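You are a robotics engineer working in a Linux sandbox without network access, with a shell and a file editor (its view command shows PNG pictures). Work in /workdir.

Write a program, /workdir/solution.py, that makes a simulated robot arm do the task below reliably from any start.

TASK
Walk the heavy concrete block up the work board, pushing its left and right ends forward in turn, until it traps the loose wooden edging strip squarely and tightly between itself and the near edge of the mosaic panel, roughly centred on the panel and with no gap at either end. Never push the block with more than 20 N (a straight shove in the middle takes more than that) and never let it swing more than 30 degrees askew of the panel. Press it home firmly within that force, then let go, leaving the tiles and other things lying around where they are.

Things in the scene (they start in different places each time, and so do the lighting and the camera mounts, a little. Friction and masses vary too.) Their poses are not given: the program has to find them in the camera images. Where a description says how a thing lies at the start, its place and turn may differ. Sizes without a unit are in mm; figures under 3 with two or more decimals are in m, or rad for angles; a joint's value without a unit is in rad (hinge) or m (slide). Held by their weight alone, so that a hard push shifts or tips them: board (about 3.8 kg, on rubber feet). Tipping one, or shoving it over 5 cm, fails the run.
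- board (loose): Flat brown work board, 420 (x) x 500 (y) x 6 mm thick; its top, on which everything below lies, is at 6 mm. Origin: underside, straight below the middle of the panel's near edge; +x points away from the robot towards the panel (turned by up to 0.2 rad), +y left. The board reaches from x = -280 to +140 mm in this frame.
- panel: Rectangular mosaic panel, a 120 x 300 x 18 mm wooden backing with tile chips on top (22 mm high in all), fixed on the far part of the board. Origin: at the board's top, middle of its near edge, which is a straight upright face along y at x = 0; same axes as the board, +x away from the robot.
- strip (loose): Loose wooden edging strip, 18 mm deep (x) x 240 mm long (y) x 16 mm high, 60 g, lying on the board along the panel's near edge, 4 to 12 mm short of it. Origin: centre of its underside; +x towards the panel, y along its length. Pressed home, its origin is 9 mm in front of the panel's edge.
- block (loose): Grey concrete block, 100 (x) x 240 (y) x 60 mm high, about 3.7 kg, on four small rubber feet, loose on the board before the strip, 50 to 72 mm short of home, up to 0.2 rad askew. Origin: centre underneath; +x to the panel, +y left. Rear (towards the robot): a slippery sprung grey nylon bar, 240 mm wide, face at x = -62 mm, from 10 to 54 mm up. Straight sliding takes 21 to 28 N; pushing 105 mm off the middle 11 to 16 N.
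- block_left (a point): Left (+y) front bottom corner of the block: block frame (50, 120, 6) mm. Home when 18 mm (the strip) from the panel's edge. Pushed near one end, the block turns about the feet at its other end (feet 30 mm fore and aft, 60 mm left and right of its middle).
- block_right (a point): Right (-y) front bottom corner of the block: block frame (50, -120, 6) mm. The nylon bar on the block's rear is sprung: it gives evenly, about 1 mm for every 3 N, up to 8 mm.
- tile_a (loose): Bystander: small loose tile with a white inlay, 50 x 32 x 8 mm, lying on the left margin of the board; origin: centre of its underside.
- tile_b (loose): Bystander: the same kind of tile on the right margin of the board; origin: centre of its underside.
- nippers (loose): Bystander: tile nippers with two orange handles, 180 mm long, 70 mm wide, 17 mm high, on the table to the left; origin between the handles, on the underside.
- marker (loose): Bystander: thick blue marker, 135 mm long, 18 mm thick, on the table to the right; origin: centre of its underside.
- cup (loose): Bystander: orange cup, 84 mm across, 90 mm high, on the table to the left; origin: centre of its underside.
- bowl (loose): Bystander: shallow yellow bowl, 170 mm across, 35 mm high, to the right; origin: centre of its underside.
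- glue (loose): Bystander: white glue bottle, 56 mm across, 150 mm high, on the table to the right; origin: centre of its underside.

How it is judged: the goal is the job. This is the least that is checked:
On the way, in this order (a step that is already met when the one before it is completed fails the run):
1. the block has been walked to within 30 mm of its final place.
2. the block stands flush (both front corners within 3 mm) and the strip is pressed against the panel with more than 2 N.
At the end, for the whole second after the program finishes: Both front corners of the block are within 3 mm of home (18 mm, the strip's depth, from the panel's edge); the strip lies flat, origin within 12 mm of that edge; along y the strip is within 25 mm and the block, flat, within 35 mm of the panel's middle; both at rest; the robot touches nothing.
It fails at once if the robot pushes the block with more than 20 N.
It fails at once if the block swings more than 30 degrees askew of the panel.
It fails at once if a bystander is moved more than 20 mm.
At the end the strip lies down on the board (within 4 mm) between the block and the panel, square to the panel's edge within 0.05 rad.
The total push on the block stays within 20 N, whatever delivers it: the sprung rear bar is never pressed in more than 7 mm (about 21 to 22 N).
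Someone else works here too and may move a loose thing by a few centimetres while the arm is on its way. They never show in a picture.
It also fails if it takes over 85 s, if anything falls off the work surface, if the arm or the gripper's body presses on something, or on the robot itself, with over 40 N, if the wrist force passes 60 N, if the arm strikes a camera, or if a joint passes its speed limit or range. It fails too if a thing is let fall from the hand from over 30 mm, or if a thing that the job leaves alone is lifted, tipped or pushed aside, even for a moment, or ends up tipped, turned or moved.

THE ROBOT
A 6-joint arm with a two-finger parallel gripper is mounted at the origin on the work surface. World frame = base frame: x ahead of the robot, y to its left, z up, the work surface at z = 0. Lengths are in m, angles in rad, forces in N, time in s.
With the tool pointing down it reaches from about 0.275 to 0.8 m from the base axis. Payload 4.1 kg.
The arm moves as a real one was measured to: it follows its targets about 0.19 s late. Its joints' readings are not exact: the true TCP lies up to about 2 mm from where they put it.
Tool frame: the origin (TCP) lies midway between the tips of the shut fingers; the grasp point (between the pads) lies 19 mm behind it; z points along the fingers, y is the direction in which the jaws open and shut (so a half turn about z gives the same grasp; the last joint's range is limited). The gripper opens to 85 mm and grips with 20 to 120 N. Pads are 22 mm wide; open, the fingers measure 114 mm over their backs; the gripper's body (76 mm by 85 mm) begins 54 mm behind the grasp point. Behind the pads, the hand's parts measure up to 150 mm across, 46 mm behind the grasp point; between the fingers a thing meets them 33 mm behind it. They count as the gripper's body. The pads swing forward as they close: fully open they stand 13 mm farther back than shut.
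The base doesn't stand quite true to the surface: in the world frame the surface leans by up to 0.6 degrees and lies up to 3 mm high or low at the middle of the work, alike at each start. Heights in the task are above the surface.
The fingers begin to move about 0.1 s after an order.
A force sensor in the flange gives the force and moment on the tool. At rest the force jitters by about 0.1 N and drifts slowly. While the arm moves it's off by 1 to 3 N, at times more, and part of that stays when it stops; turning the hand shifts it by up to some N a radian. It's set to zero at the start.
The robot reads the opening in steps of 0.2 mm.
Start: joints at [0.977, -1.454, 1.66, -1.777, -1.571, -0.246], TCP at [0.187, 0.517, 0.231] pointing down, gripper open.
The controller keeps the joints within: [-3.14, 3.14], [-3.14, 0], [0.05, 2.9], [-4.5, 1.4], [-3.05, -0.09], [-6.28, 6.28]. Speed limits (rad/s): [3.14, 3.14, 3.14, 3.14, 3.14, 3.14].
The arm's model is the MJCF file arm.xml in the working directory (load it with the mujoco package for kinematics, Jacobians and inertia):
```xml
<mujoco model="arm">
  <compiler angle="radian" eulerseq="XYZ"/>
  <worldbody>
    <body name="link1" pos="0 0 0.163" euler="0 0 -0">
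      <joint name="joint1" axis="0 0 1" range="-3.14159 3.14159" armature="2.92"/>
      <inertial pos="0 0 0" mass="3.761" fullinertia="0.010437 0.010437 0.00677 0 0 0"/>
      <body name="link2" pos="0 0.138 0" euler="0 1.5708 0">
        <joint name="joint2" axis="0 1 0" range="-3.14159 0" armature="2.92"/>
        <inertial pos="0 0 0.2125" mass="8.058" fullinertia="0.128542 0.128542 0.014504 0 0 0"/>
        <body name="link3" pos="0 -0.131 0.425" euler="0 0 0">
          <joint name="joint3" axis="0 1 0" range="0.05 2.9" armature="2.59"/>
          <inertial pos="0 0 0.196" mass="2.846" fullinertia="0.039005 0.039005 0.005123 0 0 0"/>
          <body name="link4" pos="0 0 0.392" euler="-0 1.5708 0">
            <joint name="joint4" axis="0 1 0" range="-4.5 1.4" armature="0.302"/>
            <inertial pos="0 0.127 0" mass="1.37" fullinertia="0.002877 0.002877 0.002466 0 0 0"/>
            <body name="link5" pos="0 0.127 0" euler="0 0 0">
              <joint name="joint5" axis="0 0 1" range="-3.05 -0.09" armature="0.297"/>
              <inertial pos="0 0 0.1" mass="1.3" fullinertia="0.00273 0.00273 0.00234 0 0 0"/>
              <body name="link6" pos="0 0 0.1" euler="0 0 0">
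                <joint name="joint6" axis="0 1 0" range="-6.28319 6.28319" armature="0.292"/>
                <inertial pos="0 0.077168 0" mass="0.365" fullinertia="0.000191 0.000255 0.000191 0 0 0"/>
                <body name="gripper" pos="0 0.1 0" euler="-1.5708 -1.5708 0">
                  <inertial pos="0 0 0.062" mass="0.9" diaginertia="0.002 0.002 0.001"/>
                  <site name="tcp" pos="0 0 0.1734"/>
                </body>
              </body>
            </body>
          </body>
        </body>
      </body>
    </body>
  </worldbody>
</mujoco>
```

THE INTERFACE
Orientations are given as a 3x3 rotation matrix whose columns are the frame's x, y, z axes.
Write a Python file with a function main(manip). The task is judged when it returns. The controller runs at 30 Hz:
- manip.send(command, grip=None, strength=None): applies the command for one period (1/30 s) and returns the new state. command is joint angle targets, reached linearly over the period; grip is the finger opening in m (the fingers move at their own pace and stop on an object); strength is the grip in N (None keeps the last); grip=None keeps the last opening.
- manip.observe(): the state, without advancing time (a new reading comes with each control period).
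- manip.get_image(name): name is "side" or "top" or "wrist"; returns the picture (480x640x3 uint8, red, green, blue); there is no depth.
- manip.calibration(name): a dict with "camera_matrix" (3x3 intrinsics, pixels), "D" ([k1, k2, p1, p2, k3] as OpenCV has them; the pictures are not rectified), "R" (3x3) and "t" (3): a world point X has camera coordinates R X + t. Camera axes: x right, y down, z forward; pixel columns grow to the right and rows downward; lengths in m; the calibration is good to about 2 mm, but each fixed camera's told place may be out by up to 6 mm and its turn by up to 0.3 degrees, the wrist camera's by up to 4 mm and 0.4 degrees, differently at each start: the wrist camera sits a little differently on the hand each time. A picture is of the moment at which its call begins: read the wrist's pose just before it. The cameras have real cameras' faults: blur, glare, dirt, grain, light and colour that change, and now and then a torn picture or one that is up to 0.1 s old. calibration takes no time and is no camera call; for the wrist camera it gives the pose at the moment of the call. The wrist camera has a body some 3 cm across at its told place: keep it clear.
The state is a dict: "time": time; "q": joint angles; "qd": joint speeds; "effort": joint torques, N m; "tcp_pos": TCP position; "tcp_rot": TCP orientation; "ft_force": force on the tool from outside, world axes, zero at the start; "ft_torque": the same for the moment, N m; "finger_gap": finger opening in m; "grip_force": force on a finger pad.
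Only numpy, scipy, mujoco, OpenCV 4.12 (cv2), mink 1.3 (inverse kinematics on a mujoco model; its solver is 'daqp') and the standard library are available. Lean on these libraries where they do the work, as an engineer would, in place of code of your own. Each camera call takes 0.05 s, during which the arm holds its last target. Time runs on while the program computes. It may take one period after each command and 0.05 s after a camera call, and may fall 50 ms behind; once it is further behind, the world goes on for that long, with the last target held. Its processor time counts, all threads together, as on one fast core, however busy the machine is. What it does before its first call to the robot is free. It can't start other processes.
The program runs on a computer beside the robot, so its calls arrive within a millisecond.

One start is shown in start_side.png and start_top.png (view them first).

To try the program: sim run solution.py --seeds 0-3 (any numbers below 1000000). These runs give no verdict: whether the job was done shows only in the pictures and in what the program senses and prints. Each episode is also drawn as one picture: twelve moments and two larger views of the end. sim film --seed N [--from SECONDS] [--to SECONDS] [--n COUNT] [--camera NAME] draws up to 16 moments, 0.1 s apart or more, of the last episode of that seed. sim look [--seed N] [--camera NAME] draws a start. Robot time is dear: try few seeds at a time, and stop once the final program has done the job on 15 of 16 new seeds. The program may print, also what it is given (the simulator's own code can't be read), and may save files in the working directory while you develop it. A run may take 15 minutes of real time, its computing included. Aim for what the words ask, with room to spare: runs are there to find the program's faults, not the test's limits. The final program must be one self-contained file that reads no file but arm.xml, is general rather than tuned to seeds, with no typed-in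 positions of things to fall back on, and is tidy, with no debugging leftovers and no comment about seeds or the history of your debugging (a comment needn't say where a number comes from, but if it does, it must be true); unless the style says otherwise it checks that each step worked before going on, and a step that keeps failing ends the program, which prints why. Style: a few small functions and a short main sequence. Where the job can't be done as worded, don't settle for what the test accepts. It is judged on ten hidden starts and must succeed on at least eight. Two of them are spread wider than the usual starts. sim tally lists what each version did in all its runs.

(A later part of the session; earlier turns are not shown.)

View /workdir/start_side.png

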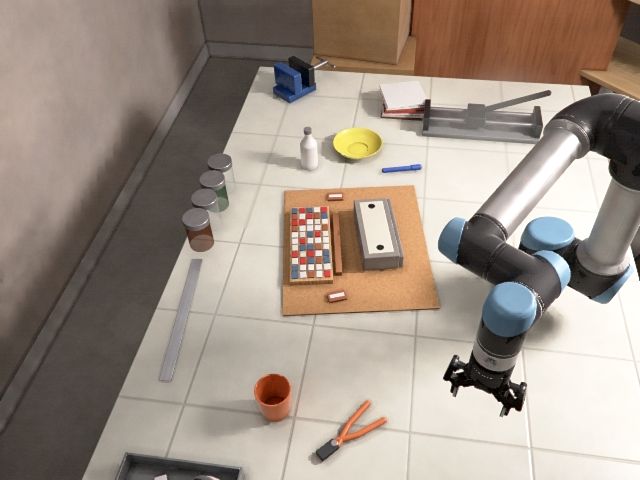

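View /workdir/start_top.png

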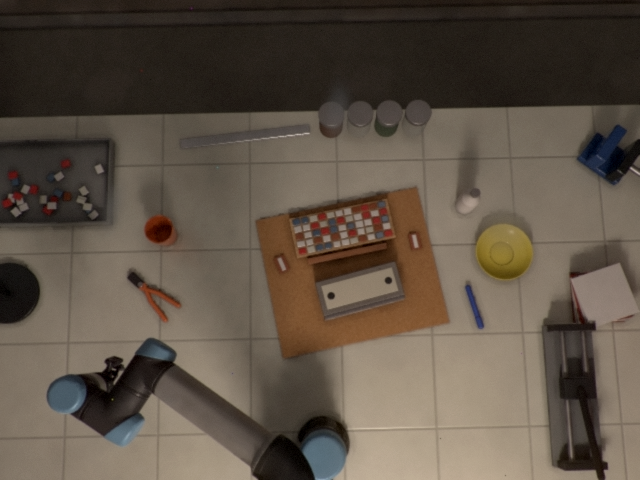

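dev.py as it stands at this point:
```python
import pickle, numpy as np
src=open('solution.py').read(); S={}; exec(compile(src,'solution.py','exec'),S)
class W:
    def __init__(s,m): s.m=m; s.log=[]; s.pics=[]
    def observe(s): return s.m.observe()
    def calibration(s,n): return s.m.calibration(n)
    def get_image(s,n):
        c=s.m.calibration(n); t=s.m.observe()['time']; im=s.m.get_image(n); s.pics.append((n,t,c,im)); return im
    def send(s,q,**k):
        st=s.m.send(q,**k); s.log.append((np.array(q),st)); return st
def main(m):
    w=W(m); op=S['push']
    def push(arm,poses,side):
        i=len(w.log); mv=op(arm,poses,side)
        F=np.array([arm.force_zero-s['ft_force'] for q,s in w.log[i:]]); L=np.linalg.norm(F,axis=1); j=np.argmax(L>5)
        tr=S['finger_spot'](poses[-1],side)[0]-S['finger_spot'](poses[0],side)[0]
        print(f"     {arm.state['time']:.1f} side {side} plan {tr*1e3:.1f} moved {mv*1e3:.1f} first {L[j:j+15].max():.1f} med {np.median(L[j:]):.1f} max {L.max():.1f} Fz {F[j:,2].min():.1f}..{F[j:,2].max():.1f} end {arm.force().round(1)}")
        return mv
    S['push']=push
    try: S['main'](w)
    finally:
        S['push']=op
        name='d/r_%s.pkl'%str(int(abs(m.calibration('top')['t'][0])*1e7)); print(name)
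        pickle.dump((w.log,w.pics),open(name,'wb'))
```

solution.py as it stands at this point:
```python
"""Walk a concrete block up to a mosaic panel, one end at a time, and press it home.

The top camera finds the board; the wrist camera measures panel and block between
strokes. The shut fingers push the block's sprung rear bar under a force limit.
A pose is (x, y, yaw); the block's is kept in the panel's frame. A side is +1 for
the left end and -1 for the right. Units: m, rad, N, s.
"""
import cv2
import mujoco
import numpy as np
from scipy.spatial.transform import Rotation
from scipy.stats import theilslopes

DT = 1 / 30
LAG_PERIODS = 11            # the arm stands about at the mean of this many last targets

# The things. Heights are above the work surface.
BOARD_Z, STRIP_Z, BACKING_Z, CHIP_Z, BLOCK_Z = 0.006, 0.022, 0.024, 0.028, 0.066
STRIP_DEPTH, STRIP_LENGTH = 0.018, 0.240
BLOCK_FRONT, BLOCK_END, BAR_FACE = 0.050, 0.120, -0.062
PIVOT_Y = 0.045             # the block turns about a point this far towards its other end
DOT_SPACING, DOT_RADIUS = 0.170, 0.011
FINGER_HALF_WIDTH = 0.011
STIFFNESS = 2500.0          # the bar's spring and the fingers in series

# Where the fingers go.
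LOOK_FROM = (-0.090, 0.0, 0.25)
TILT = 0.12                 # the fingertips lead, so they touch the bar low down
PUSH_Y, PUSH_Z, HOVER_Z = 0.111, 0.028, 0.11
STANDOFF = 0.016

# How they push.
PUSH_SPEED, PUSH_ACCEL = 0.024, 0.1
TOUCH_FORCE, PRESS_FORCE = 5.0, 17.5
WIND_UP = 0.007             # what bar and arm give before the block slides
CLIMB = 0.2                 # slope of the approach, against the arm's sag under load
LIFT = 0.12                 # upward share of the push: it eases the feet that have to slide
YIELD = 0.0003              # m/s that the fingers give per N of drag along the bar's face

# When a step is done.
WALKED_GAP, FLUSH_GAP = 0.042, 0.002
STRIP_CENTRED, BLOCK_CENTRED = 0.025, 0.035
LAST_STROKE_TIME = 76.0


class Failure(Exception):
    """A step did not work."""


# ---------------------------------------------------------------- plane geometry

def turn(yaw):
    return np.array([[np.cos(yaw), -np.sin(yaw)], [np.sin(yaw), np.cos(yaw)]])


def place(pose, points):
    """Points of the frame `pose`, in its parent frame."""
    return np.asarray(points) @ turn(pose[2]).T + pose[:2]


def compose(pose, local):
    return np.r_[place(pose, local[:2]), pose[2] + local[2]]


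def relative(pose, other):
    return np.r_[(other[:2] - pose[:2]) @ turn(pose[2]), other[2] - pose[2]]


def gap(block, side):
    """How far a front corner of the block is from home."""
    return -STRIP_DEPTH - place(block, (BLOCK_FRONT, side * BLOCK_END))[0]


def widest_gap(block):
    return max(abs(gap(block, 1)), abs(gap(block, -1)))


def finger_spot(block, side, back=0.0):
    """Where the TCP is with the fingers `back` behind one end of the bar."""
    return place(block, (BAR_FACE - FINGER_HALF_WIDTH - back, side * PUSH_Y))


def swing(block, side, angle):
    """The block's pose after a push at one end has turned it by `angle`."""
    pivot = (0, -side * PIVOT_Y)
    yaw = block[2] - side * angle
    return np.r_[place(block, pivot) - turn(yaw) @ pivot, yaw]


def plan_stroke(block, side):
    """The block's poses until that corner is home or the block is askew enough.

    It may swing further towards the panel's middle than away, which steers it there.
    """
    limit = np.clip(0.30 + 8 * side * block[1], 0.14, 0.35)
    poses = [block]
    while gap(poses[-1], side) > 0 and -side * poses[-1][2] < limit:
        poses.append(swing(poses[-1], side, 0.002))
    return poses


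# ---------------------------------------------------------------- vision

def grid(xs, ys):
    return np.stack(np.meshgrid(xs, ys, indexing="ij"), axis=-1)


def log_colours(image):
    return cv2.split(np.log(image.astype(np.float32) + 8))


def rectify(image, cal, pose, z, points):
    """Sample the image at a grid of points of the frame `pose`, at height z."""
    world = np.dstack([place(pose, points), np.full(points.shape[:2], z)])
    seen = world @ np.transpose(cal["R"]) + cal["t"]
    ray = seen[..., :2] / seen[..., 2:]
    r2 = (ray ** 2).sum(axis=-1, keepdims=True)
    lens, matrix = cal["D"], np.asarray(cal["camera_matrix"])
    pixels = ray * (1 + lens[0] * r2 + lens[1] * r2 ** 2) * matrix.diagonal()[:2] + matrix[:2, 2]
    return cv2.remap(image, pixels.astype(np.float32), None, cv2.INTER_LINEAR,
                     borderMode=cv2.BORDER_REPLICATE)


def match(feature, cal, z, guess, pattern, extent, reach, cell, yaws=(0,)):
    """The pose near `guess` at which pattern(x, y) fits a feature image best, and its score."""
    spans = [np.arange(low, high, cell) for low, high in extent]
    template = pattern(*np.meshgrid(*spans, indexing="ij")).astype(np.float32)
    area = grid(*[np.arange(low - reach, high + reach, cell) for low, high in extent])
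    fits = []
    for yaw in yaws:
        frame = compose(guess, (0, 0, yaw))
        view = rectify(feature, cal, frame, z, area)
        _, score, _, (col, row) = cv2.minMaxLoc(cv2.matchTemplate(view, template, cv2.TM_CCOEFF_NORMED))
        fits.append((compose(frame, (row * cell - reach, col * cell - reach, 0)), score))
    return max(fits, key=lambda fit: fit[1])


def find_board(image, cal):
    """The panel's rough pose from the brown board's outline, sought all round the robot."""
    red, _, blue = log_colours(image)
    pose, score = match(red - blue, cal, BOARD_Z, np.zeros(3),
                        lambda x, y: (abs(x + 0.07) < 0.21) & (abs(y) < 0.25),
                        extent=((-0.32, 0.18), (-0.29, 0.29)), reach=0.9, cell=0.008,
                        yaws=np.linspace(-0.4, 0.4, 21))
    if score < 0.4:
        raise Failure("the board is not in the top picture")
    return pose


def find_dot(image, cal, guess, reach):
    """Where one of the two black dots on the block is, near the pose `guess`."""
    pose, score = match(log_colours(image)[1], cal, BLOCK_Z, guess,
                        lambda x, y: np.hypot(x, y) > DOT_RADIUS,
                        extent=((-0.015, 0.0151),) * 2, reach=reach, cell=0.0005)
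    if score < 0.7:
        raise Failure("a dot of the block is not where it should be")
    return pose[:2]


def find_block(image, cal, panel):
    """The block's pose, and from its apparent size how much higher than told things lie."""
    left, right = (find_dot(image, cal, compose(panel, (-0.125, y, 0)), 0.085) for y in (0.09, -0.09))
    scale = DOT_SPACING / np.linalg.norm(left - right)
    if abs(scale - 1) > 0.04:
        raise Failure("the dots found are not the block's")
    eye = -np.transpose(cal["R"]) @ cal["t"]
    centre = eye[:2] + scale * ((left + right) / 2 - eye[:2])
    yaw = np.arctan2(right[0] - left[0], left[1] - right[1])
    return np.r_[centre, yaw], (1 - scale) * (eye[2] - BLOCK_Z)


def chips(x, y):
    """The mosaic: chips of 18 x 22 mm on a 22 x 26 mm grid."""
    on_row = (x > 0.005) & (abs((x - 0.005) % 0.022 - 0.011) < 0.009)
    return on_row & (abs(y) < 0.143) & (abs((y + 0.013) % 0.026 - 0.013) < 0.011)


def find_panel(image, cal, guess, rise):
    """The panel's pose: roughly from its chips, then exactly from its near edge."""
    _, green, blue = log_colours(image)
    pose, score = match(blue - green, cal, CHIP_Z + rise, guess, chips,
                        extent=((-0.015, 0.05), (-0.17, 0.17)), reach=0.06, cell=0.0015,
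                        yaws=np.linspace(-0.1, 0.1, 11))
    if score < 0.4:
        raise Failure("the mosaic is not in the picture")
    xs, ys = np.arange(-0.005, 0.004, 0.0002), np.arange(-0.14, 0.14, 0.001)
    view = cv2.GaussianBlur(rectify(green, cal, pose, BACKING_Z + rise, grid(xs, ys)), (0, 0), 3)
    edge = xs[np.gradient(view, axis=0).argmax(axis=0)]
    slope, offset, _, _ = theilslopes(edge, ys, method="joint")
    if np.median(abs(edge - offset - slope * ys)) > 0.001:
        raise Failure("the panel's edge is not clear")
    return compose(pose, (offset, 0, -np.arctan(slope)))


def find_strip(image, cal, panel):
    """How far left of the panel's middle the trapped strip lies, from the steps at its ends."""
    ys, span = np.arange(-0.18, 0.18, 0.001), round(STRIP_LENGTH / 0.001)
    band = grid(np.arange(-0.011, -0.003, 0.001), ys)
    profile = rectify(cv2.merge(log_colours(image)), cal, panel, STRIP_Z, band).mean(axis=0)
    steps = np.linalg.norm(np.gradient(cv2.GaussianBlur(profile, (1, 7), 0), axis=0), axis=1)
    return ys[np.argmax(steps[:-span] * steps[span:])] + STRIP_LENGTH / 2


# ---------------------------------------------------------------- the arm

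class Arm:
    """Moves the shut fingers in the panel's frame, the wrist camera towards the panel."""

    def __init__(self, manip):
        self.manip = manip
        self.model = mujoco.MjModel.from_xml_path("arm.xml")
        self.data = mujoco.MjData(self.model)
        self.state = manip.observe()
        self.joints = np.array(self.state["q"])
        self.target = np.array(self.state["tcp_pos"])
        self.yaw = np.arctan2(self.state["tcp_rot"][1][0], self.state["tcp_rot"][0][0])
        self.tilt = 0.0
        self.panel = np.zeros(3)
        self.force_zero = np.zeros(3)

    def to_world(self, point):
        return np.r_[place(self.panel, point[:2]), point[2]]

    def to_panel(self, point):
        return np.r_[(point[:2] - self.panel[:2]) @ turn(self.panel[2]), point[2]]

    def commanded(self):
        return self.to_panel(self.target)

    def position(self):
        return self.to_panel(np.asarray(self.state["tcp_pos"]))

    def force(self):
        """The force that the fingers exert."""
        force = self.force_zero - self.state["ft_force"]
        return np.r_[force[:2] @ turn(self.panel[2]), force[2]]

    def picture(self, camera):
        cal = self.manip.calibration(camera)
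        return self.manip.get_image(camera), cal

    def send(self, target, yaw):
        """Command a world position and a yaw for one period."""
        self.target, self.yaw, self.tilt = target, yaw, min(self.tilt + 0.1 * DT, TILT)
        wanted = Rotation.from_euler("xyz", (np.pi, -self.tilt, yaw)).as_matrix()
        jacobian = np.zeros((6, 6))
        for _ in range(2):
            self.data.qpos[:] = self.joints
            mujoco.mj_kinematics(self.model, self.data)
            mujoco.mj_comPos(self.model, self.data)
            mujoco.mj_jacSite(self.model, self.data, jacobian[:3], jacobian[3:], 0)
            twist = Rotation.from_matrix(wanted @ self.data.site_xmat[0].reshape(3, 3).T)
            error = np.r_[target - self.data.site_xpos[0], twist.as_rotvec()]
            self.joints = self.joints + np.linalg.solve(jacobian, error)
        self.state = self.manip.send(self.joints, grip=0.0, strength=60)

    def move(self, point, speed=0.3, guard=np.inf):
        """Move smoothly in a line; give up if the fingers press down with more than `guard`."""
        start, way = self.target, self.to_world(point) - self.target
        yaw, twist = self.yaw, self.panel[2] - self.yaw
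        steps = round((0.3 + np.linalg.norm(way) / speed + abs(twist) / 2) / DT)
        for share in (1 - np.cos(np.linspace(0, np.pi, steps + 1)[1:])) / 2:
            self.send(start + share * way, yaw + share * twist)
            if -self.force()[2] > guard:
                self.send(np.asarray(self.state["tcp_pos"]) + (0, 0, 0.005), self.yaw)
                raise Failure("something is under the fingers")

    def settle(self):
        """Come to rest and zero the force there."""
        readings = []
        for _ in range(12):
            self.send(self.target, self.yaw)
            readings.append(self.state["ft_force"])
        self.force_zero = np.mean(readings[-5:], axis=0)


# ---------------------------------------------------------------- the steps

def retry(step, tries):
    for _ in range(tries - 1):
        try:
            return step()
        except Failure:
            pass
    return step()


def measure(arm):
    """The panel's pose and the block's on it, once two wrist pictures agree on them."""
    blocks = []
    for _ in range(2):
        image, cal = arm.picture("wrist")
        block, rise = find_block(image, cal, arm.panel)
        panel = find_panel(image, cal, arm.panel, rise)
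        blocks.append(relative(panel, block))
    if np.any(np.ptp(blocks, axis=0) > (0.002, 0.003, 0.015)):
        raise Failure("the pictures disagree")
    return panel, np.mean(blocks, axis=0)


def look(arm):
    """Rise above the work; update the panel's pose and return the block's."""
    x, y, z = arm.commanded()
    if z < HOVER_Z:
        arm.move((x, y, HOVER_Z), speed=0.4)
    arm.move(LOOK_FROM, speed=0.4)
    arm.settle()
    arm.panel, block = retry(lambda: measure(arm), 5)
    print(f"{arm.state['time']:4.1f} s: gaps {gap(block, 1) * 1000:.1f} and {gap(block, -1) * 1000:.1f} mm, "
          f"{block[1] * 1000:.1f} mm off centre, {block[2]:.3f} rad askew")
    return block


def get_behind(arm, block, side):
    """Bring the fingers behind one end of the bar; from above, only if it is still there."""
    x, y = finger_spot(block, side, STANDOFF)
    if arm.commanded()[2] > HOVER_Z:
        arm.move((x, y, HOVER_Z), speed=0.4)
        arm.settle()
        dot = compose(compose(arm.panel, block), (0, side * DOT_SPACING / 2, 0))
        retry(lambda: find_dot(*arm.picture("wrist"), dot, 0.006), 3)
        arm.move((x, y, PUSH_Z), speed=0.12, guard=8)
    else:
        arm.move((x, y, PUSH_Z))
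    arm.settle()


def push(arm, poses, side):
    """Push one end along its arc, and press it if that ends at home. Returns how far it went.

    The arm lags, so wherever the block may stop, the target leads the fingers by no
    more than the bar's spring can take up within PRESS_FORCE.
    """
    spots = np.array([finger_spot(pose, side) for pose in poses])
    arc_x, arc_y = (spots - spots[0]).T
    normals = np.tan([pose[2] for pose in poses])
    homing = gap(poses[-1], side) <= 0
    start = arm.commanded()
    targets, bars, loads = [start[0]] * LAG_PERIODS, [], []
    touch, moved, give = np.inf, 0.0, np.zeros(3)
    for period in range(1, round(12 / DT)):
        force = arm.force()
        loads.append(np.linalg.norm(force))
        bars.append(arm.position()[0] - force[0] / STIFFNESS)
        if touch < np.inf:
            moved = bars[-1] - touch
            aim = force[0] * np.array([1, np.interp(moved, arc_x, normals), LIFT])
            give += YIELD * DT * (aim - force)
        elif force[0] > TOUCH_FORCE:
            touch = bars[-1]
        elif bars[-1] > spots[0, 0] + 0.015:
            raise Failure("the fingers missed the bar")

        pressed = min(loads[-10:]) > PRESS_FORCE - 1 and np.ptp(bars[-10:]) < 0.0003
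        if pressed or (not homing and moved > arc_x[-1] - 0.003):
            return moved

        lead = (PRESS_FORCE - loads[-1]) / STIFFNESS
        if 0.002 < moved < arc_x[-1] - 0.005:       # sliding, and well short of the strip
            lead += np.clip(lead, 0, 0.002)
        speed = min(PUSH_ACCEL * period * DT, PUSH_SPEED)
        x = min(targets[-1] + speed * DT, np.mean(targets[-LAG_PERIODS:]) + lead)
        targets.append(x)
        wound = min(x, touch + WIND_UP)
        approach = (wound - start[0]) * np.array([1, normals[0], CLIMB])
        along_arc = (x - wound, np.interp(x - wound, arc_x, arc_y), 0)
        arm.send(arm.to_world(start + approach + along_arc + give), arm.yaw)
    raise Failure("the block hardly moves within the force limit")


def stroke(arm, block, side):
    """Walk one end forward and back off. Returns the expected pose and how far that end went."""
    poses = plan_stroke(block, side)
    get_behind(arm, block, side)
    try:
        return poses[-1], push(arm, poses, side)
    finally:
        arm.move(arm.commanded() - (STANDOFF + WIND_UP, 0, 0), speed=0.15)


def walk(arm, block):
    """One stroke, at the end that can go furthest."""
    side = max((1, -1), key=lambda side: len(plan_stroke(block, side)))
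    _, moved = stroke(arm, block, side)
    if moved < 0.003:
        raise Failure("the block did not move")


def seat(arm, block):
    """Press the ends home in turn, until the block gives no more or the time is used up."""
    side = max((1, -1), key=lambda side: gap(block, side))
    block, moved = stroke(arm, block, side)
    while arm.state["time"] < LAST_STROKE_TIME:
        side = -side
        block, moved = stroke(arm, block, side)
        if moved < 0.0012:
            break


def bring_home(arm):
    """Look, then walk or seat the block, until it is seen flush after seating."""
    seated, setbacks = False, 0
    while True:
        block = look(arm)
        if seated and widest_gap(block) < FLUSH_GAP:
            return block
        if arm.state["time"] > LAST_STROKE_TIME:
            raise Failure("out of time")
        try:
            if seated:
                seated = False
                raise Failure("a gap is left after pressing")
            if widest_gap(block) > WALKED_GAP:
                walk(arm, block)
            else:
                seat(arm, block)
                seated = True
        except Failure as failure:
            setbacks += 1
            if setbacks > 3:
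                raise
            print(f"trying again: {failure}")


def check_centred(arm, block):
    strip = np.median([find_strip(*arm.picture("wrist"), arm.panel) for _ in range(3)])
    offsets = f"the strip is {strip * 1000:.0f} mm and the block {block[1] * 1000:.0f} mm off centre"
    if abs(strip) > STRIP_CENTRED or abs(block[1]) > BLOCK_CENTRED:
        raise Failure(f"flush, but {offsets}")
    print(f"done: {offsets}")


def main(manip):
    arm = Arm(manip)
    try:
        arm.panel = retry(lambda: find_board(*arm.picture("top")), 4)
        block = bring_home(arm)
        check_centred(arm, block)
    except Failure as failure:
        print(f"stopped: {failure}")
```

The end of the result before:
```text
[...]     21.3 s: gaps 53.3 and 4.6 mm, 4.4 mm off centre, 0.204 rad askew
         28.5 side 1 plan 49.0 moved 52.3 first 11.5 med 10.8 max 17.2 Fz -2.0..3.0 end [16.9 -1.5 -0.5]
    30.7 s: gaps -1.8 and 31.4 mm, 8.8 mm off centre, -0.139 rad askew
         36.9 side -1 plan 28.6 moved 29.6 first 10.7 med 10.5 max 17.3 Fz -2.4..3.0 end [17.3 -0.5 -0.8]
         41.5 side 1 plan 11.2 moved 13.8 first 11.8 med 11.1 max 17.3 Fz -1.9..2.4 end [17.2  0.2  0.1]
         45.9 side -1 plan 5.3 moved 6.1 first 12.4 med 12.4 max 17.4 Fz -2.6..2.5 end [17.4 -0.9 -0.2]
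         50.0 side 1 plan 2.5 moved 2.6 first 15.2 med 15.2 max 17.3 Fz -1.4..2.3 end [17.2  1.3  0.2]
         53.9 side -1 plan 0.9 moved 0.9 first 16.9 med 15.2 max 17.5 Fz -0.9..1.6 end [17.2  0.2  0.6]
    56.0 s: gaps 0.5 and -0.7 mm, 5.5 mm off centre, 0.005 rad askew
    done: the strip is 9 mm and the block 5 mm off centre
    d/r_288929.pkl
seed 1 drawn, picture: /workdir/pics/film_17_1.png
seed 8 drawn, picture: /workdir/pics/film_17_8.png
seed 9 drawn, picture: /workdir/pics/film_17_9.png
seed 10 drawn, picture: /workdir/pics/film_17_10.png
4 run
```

```bash
cd /workdir; python -c "
import pickle,cv2,numpy as np
from solution import *
log,p=pickle.load(open('d/r_70592.pkl','rb'));print(find_board(p[0][3],p[0][2]))
cv2.imwrite('m.png',np.hstack([p[0][3],p[1][3],p[-1][3]])[...,::-1])"
```

View /workdir/m.png

```text
[ 0.65297449 -0.10256859  0.12      ]
```

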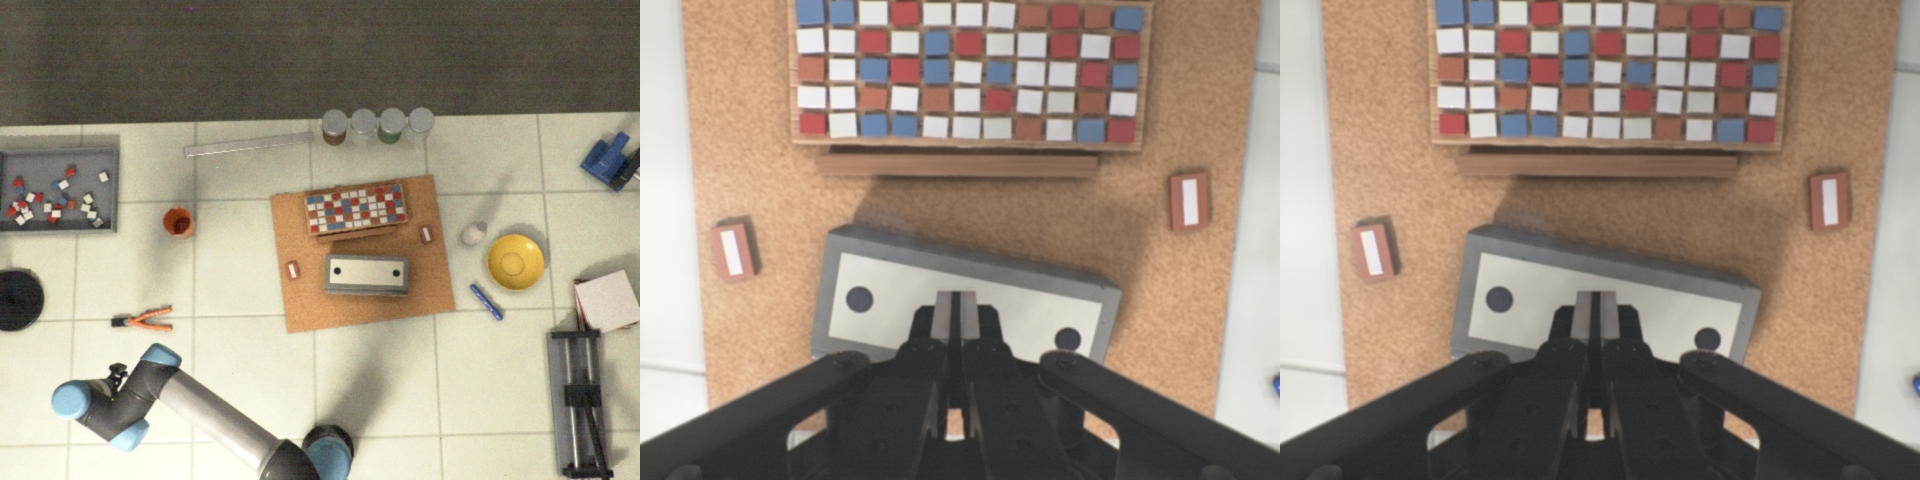

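```bash
cd /workdir; cat > ed.py <<'E'
s=open('solution.py').read()
def sub(a,b,new):
    global s
    i=s.index(a); j=s.index(b,i) if b else len(s); s=s[:i]+new+s[j:]
sub('def find_panel','def find_strip','''def find_panel(image, cal, guess, rise):
    """The panel's pose from its two nearest rows of chips, coarsely and then finely."""
    _, green, blue = log_colours(image)
    pose = guess
    for reach, cell, twist in ((0.06, 0.0015, 0.1), (0.003, 0.0005, 0.015)):
        pose, score = match(blue - green, cal, CHIP_Z + rise, pose, chips,
                            extent=((-0.008, 0.049), (-0.17, 0.17)), reach=reach, cell=cell,
                            yaws=np.linspace(-twist, twist, 11))
    if score < 0.4:
        raise Failure("the mosaic is not in the picture")
    return pose


''')
s=s.replace("from scipy.stats import theilslopes\n","").replace("BOARD_Z, STRIP_Z, BACKING_Z, CHIP_Z, BLOCK_Z = 0.006, 0.022, 0.024, 0.028, 0.066","BOARD_Z, STRIP_Z, CHIP_Z, BLOCK_Z = 0.006, 0.022, 0.028, 0.066")
s=s.replace("LOOK_FROM = (-0.090, 0.0, 0.25)","VIEWPOINTS = ((-0.125, 0.0, 0.27), (-0.15, 0.03, 0.31), (-0.10, -0.03, 0.25))")
s=s.replace("np.arange(-0.011, -0.003, 0.001)","np.arange(-0.008, -0.0015, 0.001)")
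sub('def look','def get_behind','''def look(arm):
    """Rise above the work; update the panel's pose and return the block's."""
    x, y, z = arm.commanded()
    if z < HOVER_Z:
        arm.move((x, y, HOVER_Z), speed=0.4)
    for viewpoint in VIEWPOINTS:
        arm.move(viewpoint, speed=0.4)
        arm.settle()
        try:
            arm.panel, block = retry(lambda: measure(arm), 3)
        except Failure as failure:
            print(f"no clear view: {failure}")
            continue
        print(f"{arm.state['time']:4.1f} s: gaps {gap(block, 1) * 1000:.1f} and {gap(block, -1) * 1000:.1f} mm, "
              f"{block[1] * 1000:.1f} mm off centre, {block[2]:.3f} rad askew")
        return block
    raise Failure("the block and the panel cannot be seen")


''')
open('solution.py','w').write(s)
E
python ed.py; cat > t4.py <<'E'
import pickle,sys,time
from solution import *
import solution
np.set_printoptions(precision=4,suppress=True,linewidth=160)
om=solution.match; sc=[]
def mm(*a,**k):
    r=om(*a,**k); sc.append(r[1]); return r
solution.match=mm
for f in sys.argv[1:]:
    log,pics=pickle.load(open(f,'rb'))
    g=find_board(pics[0][3],pics[0][2]); P=[];S=[]
    for n,t,cal,im in pics[1:]:
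        if (-cal['R'].T@cal['t'])[2]<.33: continue
        try: b,rise=find_block(im,cal,g)
        except Failure: rise=0;b=g
        t=time.process_time(); g=find_panel(im,cal,g,rise); t=time.process_time()-t; P.append(g); S.append(sc[-4:])
    r=relative(g,b); print(f,np.ptp(P,axis=0),np.min(S,axis=0),'gaps %.1f %.1f'%(gap(r,1)*1e3,gap(r,-1)*1e3),round(t,3))
E
python t4.py d/r_*
```

```text
d/r_141256.pkl [0.0005 0.0006 0.003 ] [0.9572 0.9536 0.6488 0.6471] gaps -2.0 -0.6 0.11
d/r_209659.pkl [0.0006 0.0006 0.003 ] [0.9469 0.9367 0.6586 0.6454] gaps -1.9 -1.9 0.103
d/r_260900.pkl [0.0005 0.     0.003 ] [0.9104 0.9541 0.6729 0.6635] gaps -2.0 -2.0 0.104
d/r_26768.pkl [0.0001 0.001  0.003 ] [0.941  0.8781 0.6511 0.6429] gaps -2.2 -1.5 0.106
d/r_288929.pkl [0.0001 0.0005 0.003 ] [0.9409 0.9335 0.6629 0.6588] gaps -1.6 -1.6 0.102
d/r_342741.pkl [0.0005 0.0005 0.003 ] [0.9258 0.9248 0.6554 0.6471] gaps -2.0 -1.2 0.105
d/r_69458.pkl [0.    0.    0.003] [0.9366 0.934  0.5998 0.5947] gaps -2.4 -1.7 0.112
d/r_70592.pkl [0. 0. 0.] [0.9588 0.6395 0.6543 0.6426] gaps -68.0 -68.0 0.103
```

```bash
cd /workdir; cat > t5.py <<'E'
import pickle,sys
from solution import *
V=[]
for f in sys.argv[1:]:
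    log,pics=pickle.load(open(f,'rb'))
    if len(log)<500: continue
    g=find_board(pics[0][3],pics[0][2]); n,t,cal,im=pics[-1]
    b,rise=find_block(im,cal,g); g=find_panel(im,cal,g,rise)
    xs=np.arange(-.02,.12,.00025); ys=np.arange(-.16,.16,.00025)
    r,gr,bl=log_colours(im)
    V.append([rectify(bl-gr,cal,g,CHIP_Z+rise,grid(xs,ys)),rectify(gr,cal,g,.024+rise,grid(xs,ys))])
c,e=np.mean(V,axis=0)
from scipy.signal import find_peaks
def pk(p,x): 
    d=np.gradient(cv2.GaussianBlur(p[:,None],(0,0),3).ravel()); h=abs(d).max()*.3
    print('up',(x[find_peaks(d,h)[0]]*1e3).round(1),'down',(x[find_peaks(-d,h)[0]]*1e3).round(1))
pk(c[:,80:-80].mean(1),xs); pk(e[:100,200:-200].mean(1),xs); pk(c[110:380].mean(0),ys)
E
python t5.py d/r_*
```

```text
up [ 6.8 28.8 50.5 73.5 95.5] down [-13.7  24.8  46.8  69.5  91.5]
up [1.5] down [-15.]
up [-148.2 -140.8 -114.   -89.   -62.5  -36.5  -11.5   15.    40.3   66.3
   91.8  118. ] down [-151.  -118.2  -92.7  -66.2  -40.7  -15.5   11.3   36.    61.8   87.8
  113.5  140.5  146.5]
```

```bash
cd /workdir; sed -i 's/(x > 0.005) & (abs((x - 0.005) % 0.022/(x > 0.0035) \& (abs((x - 0.0035) % 0.022/; s/(-0.008, 0.049)/(-0.007, 0.0475)/' solution.py; grep -n "0.0035" solution.py; sim run dev.py --seeds 9,11,12,13
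```

```text
173:    on_row = (x > 0.0035) & (abs((x - 0.0035) % 0.022 - 0.011) < 0.009)
seed 9: ran (59.99 s, 1.16 s of it while the program computed)
  peaks (forces smoothed over 0.04 s; joint_speed as a share of its limit): {'wrist_N': 17.66, 'joint_speed': 0.34}
  printed:
     3.2 s: gaps 50.3 and 93.0 mm, -1.6 mm off centre, -0.179 rad askew
         10.8 side -1 plan 78.5 moved 76.3 first 10.8 med 10.1 max 10.9 Fz -0.6..3.2 end [9.6 0.6 0.4]
    13.0 s: gaps 92.1 and 14.4 mm, -5.5 mm off centre, 0.330 rad askew
         21.8 side 1 plan 83.8 moved 83.4 first 11.4 med 11.1 max 17.3 Fz -0.8..4.2 end [17.2 -1.4  0.4]
    23.9 s: gaps -1.6 and 57.9 mm, 0.0 mm off centre, -0.251 rad askew
         31.3 side -1 plan 51.6 moved 54.7 first 11.0 med 9.7 max 17.5 Fz -2.1..3.5 end [17.5  0.4  1.1]
    33.5 s: gaps 27.1 and -1.9 mm, -4.7 mm off centre, 0.121 rad askew
         39.5 side 1 plan 25.1 moved 25.9 first 10.4 med 10.3 max 17.3 Fz -2.1..3.7 end [17.2  1.6 -0.6]
         44.2 side -1 plan 9.6 moved 12.5 first 10.2 med 10.5 max 17.6 Fz -1.8..2.9 end [17.2  0.2  1.3]
         48.3 side 1 plan 4.4 moved 5.5 first 10.9 med 13.0 max 17.1 Fz -1.0..2.9 end [17.1  0.6 -0.1]
         52.2 side -1 plan 1.9 moved 2.0 first 16.6 med 14.9 max 17.2 Fz -1.3..3.3 end [17.1 -1.7  0.6]
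         56.0 side 1 plan 0.9 moved 0.8 first 16.7 med 16.2 max 17.8 Fz -1.2..2.3 end [17.6  0.6  0.3]
    58.2 s: gaps -1.3 and -1.0 mm, -3.7 mm off centre, -0.001 rad askew
    done: the strip is -17 mm and the block -4 mm off centre
    d/r_70592.pkl
seed 11: ran (55.0 s, 0.92 s of it while the program computed)
  peaks (forces smoothed over 0.04 s; joint_speed as a share of its limit): {'wrist_N': 17.47, 'joint_speed': 0.32}
  printed:
     3.2 s: gaps 50.7 and 50.0 mm, 4.3 mm off centre, 0.003 rad askew
         10.7 side 1 plan 54.4 moved 52.6 first 11.2 med 10.2 max 17.1 Fz -2.1..3.5 end [16.8 -2.8  0.3]
    12.8 s: gaps -1.8 and 77.6 mm, 4.0 mm off centre, -0.337 rad askew
         20.9 side -1 plan 67.8 moved 71.2 first 10.3 med 9.6 max 17.5 Fz -2.2..3.4 end [17.3  1.4 -0.1]
    23.1 s: gaps 37.0 and -1.0 mm, -2.7 mm off centre, 0.159 rad askew
         29.6 side 1 plan 33.7 moved 33.7 first 10.7 med 10.2 max 17.3 Fz -2.3..3.7 end [16.7  1.8 -0.4]
         34.5 side -1 plan 14.2 moved 16.9 first 10.5 med 9.6 max 17.2 Fz -3.8..3.0 end [17.2  0.1 -0.4]
         38.8 side 1 plan 6.5 moved 7.4 first 10.6 med 10.7 max 17.2 Fz -2.3..2.5 end [16.8  2.2 -0.8]
         43.0 side -1 plan 2.8 moved 3.4 first 14.7 med 14.7 max 17.5 Fz -1.9..2.5 end [16.9 -0.5 -0.3]
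         47.1 side 1 plan 1.2 moved 1.4 first 16.3 med 16.3 max 17.8 Fz -2.0..0.8 end [17.   0.6  0.2]
         51.1 side -1 plan 0.6 moved 0.4 first 17.3 med 16.0 max 17.5 Fz -1.1..1.8 end [17.4  0.1  0. ]
    53.2 s: gaps -0.4 and -0.4 mm, -1.7 mm off centre, 0.000 rad askew
    done: the strip is -3 mm and the block -2 mm off centre
    d/r_101152.pkl
seed 12: ran (50.24 s, 0.99 s of it while the program computed)
  peaks (forces smoothed over 0.04 s; joint_speed as a share of its limit): {'wrist_N': 17.4, 'joint_speed': 0.34}
  printed:
     3.0 s: gaps 52.9 and 49.5 mm, 11.2 mm off centre, 0.014 rad askew
         10.7 side 1 plan 56.7 moved 56.2 first 11.9 med 10.1 max 17.5 Fz -1.9..2.4 end [17.1 -3.5  1. ]
    12.9 s: gaps -2.4 and 79.0 mm, 11.3 mm off centre, -0.346 rad askew
         20.9 side -1 plan 68.8 moved 70.3 first 10.6 med 9.7 max 17.2 Fz -2.8..3.7 end [17.1  0.4  0.6]
    23.1 s: gaps 35.6 and -1.6 mm, 3.8 mm off centre, 0.155 rad askew
         29.6 side 1 plan 32.5 moved 34.5 first 10.0 med 9.6 max 17.4 Fz -2.5..3.0 end [17.1 -0.3  0.3]
         34.3 side -1 plan 13.0 moved 16.4 first 10.8 med 10.5 max 17.4 Fz -3.3..3.6 end [17.2  0.2 -0.6]
         38.5 side 1 plan 5.9 moved 6.8 first 11.1 med 11.1 max 17.4 Fz -1.6..2.5 end [17.2  1.4 -0.6]
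         42.5 side -1 plan 2.8 moved 2.9 first 15.3 med 14.0 max 17.5 Fz -1.8..1.8 end [17.4 -1.6 -0.7]
         46.3 side 1 plan 1.2 moved 1.1 first 16.9 med 15.3 max 17.4 Fz -1.8..0.9 end [17.3  1.4 -0.5]
    48.4 s: gaps -1.7 and -0.3 mm, 5.3 mm off centre, -0.006 rad askew
    done: the strip is -5 mm and the block 5 mm off centre
    d/r_117831.pkl
seed 13: ran (53.97 s, 0.98 s of it while the program computed)
  peaks (forces smoothed over 0.04 s; joint_speed as a share of its limit): {'wrist_N': 17.71, 'joint_speed': 0.33}
  printed:
     2.9 s: gaps 66.5 and 37.9 mm, 15.0 mm off centre, 0.120 rad askew
         11.0 side 1 plan 67.5 moved 65.4 first 11.3 med 10.9 max 17.2 Fz -1.3..2.5 end [17.  -2.4  1.1]
    13.2 s: gaps -1.6 and 71.6 mm, 15.9 mm off centre, -0.310 rad askew
         20.9 side -1 plan 63.0 moved 65.3 first 10.5 med 9.9 max 17.1 Fz -2.5..3.1 end [17.1  0.8 -0.5]
    23.0 s: gaps 33.6 and -0.5 mm, 10.1 mm off centre, 0.142 rad askew
         29.4 side 1 plan 30.8 moved 31.3 first 10.8 med 10.7 max 17.2 Fz -1.8..2.6 end [16.6  0.6  0.7]
         34.1 side -1 plan 13.3 moved 15.1 first 11.4 med 10.8 max 17.2 Fz -2.4..2.4 end [17.  -0.9 -0.5]
         38.3 side 1 plan 5.9 moved 6.6 first 12.3 med 12.0 max 17.3 Fz -1.2..1.9 end [17.1  1.3  0.5]
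         42.4 side -1 plan 2.8 moved 3.2 first 14.9 med 15.2 max 17.4 Fz -1.6..2.0 end [17.3 -1.2 -0.3]
         46.2 side 1 plan 1.6 moved 1.4 first 16.5 med 15.4 max 17.2 Fz -1.5..1.9 end [17.2  1.2 -0.7]
         50.0 side -1 plan 0.6 moved 0.5 first 16.9 med 15.9 max 17.4 Fz -0.9..1.8 end [17.3  0.1 -0. ]
    52.1 s: gaps -0.6 and -0.3 mm, 11.1 mm off centre, -0.001 rad askew
    done: the strip is 6 mm and the block 11 mm off centre
    d/r_42286.pkl
seed 9 drawn, picture: /workdir/pics/film_21_9.png
seed 11 drawn, picture: /workdir/pics/film_21_11.png
seed 12 drawn, picture: /workdir/pics/film_21_12.png
seed 13 drawn, picture: /workdir/pics/film_21_13.png
4 run
```

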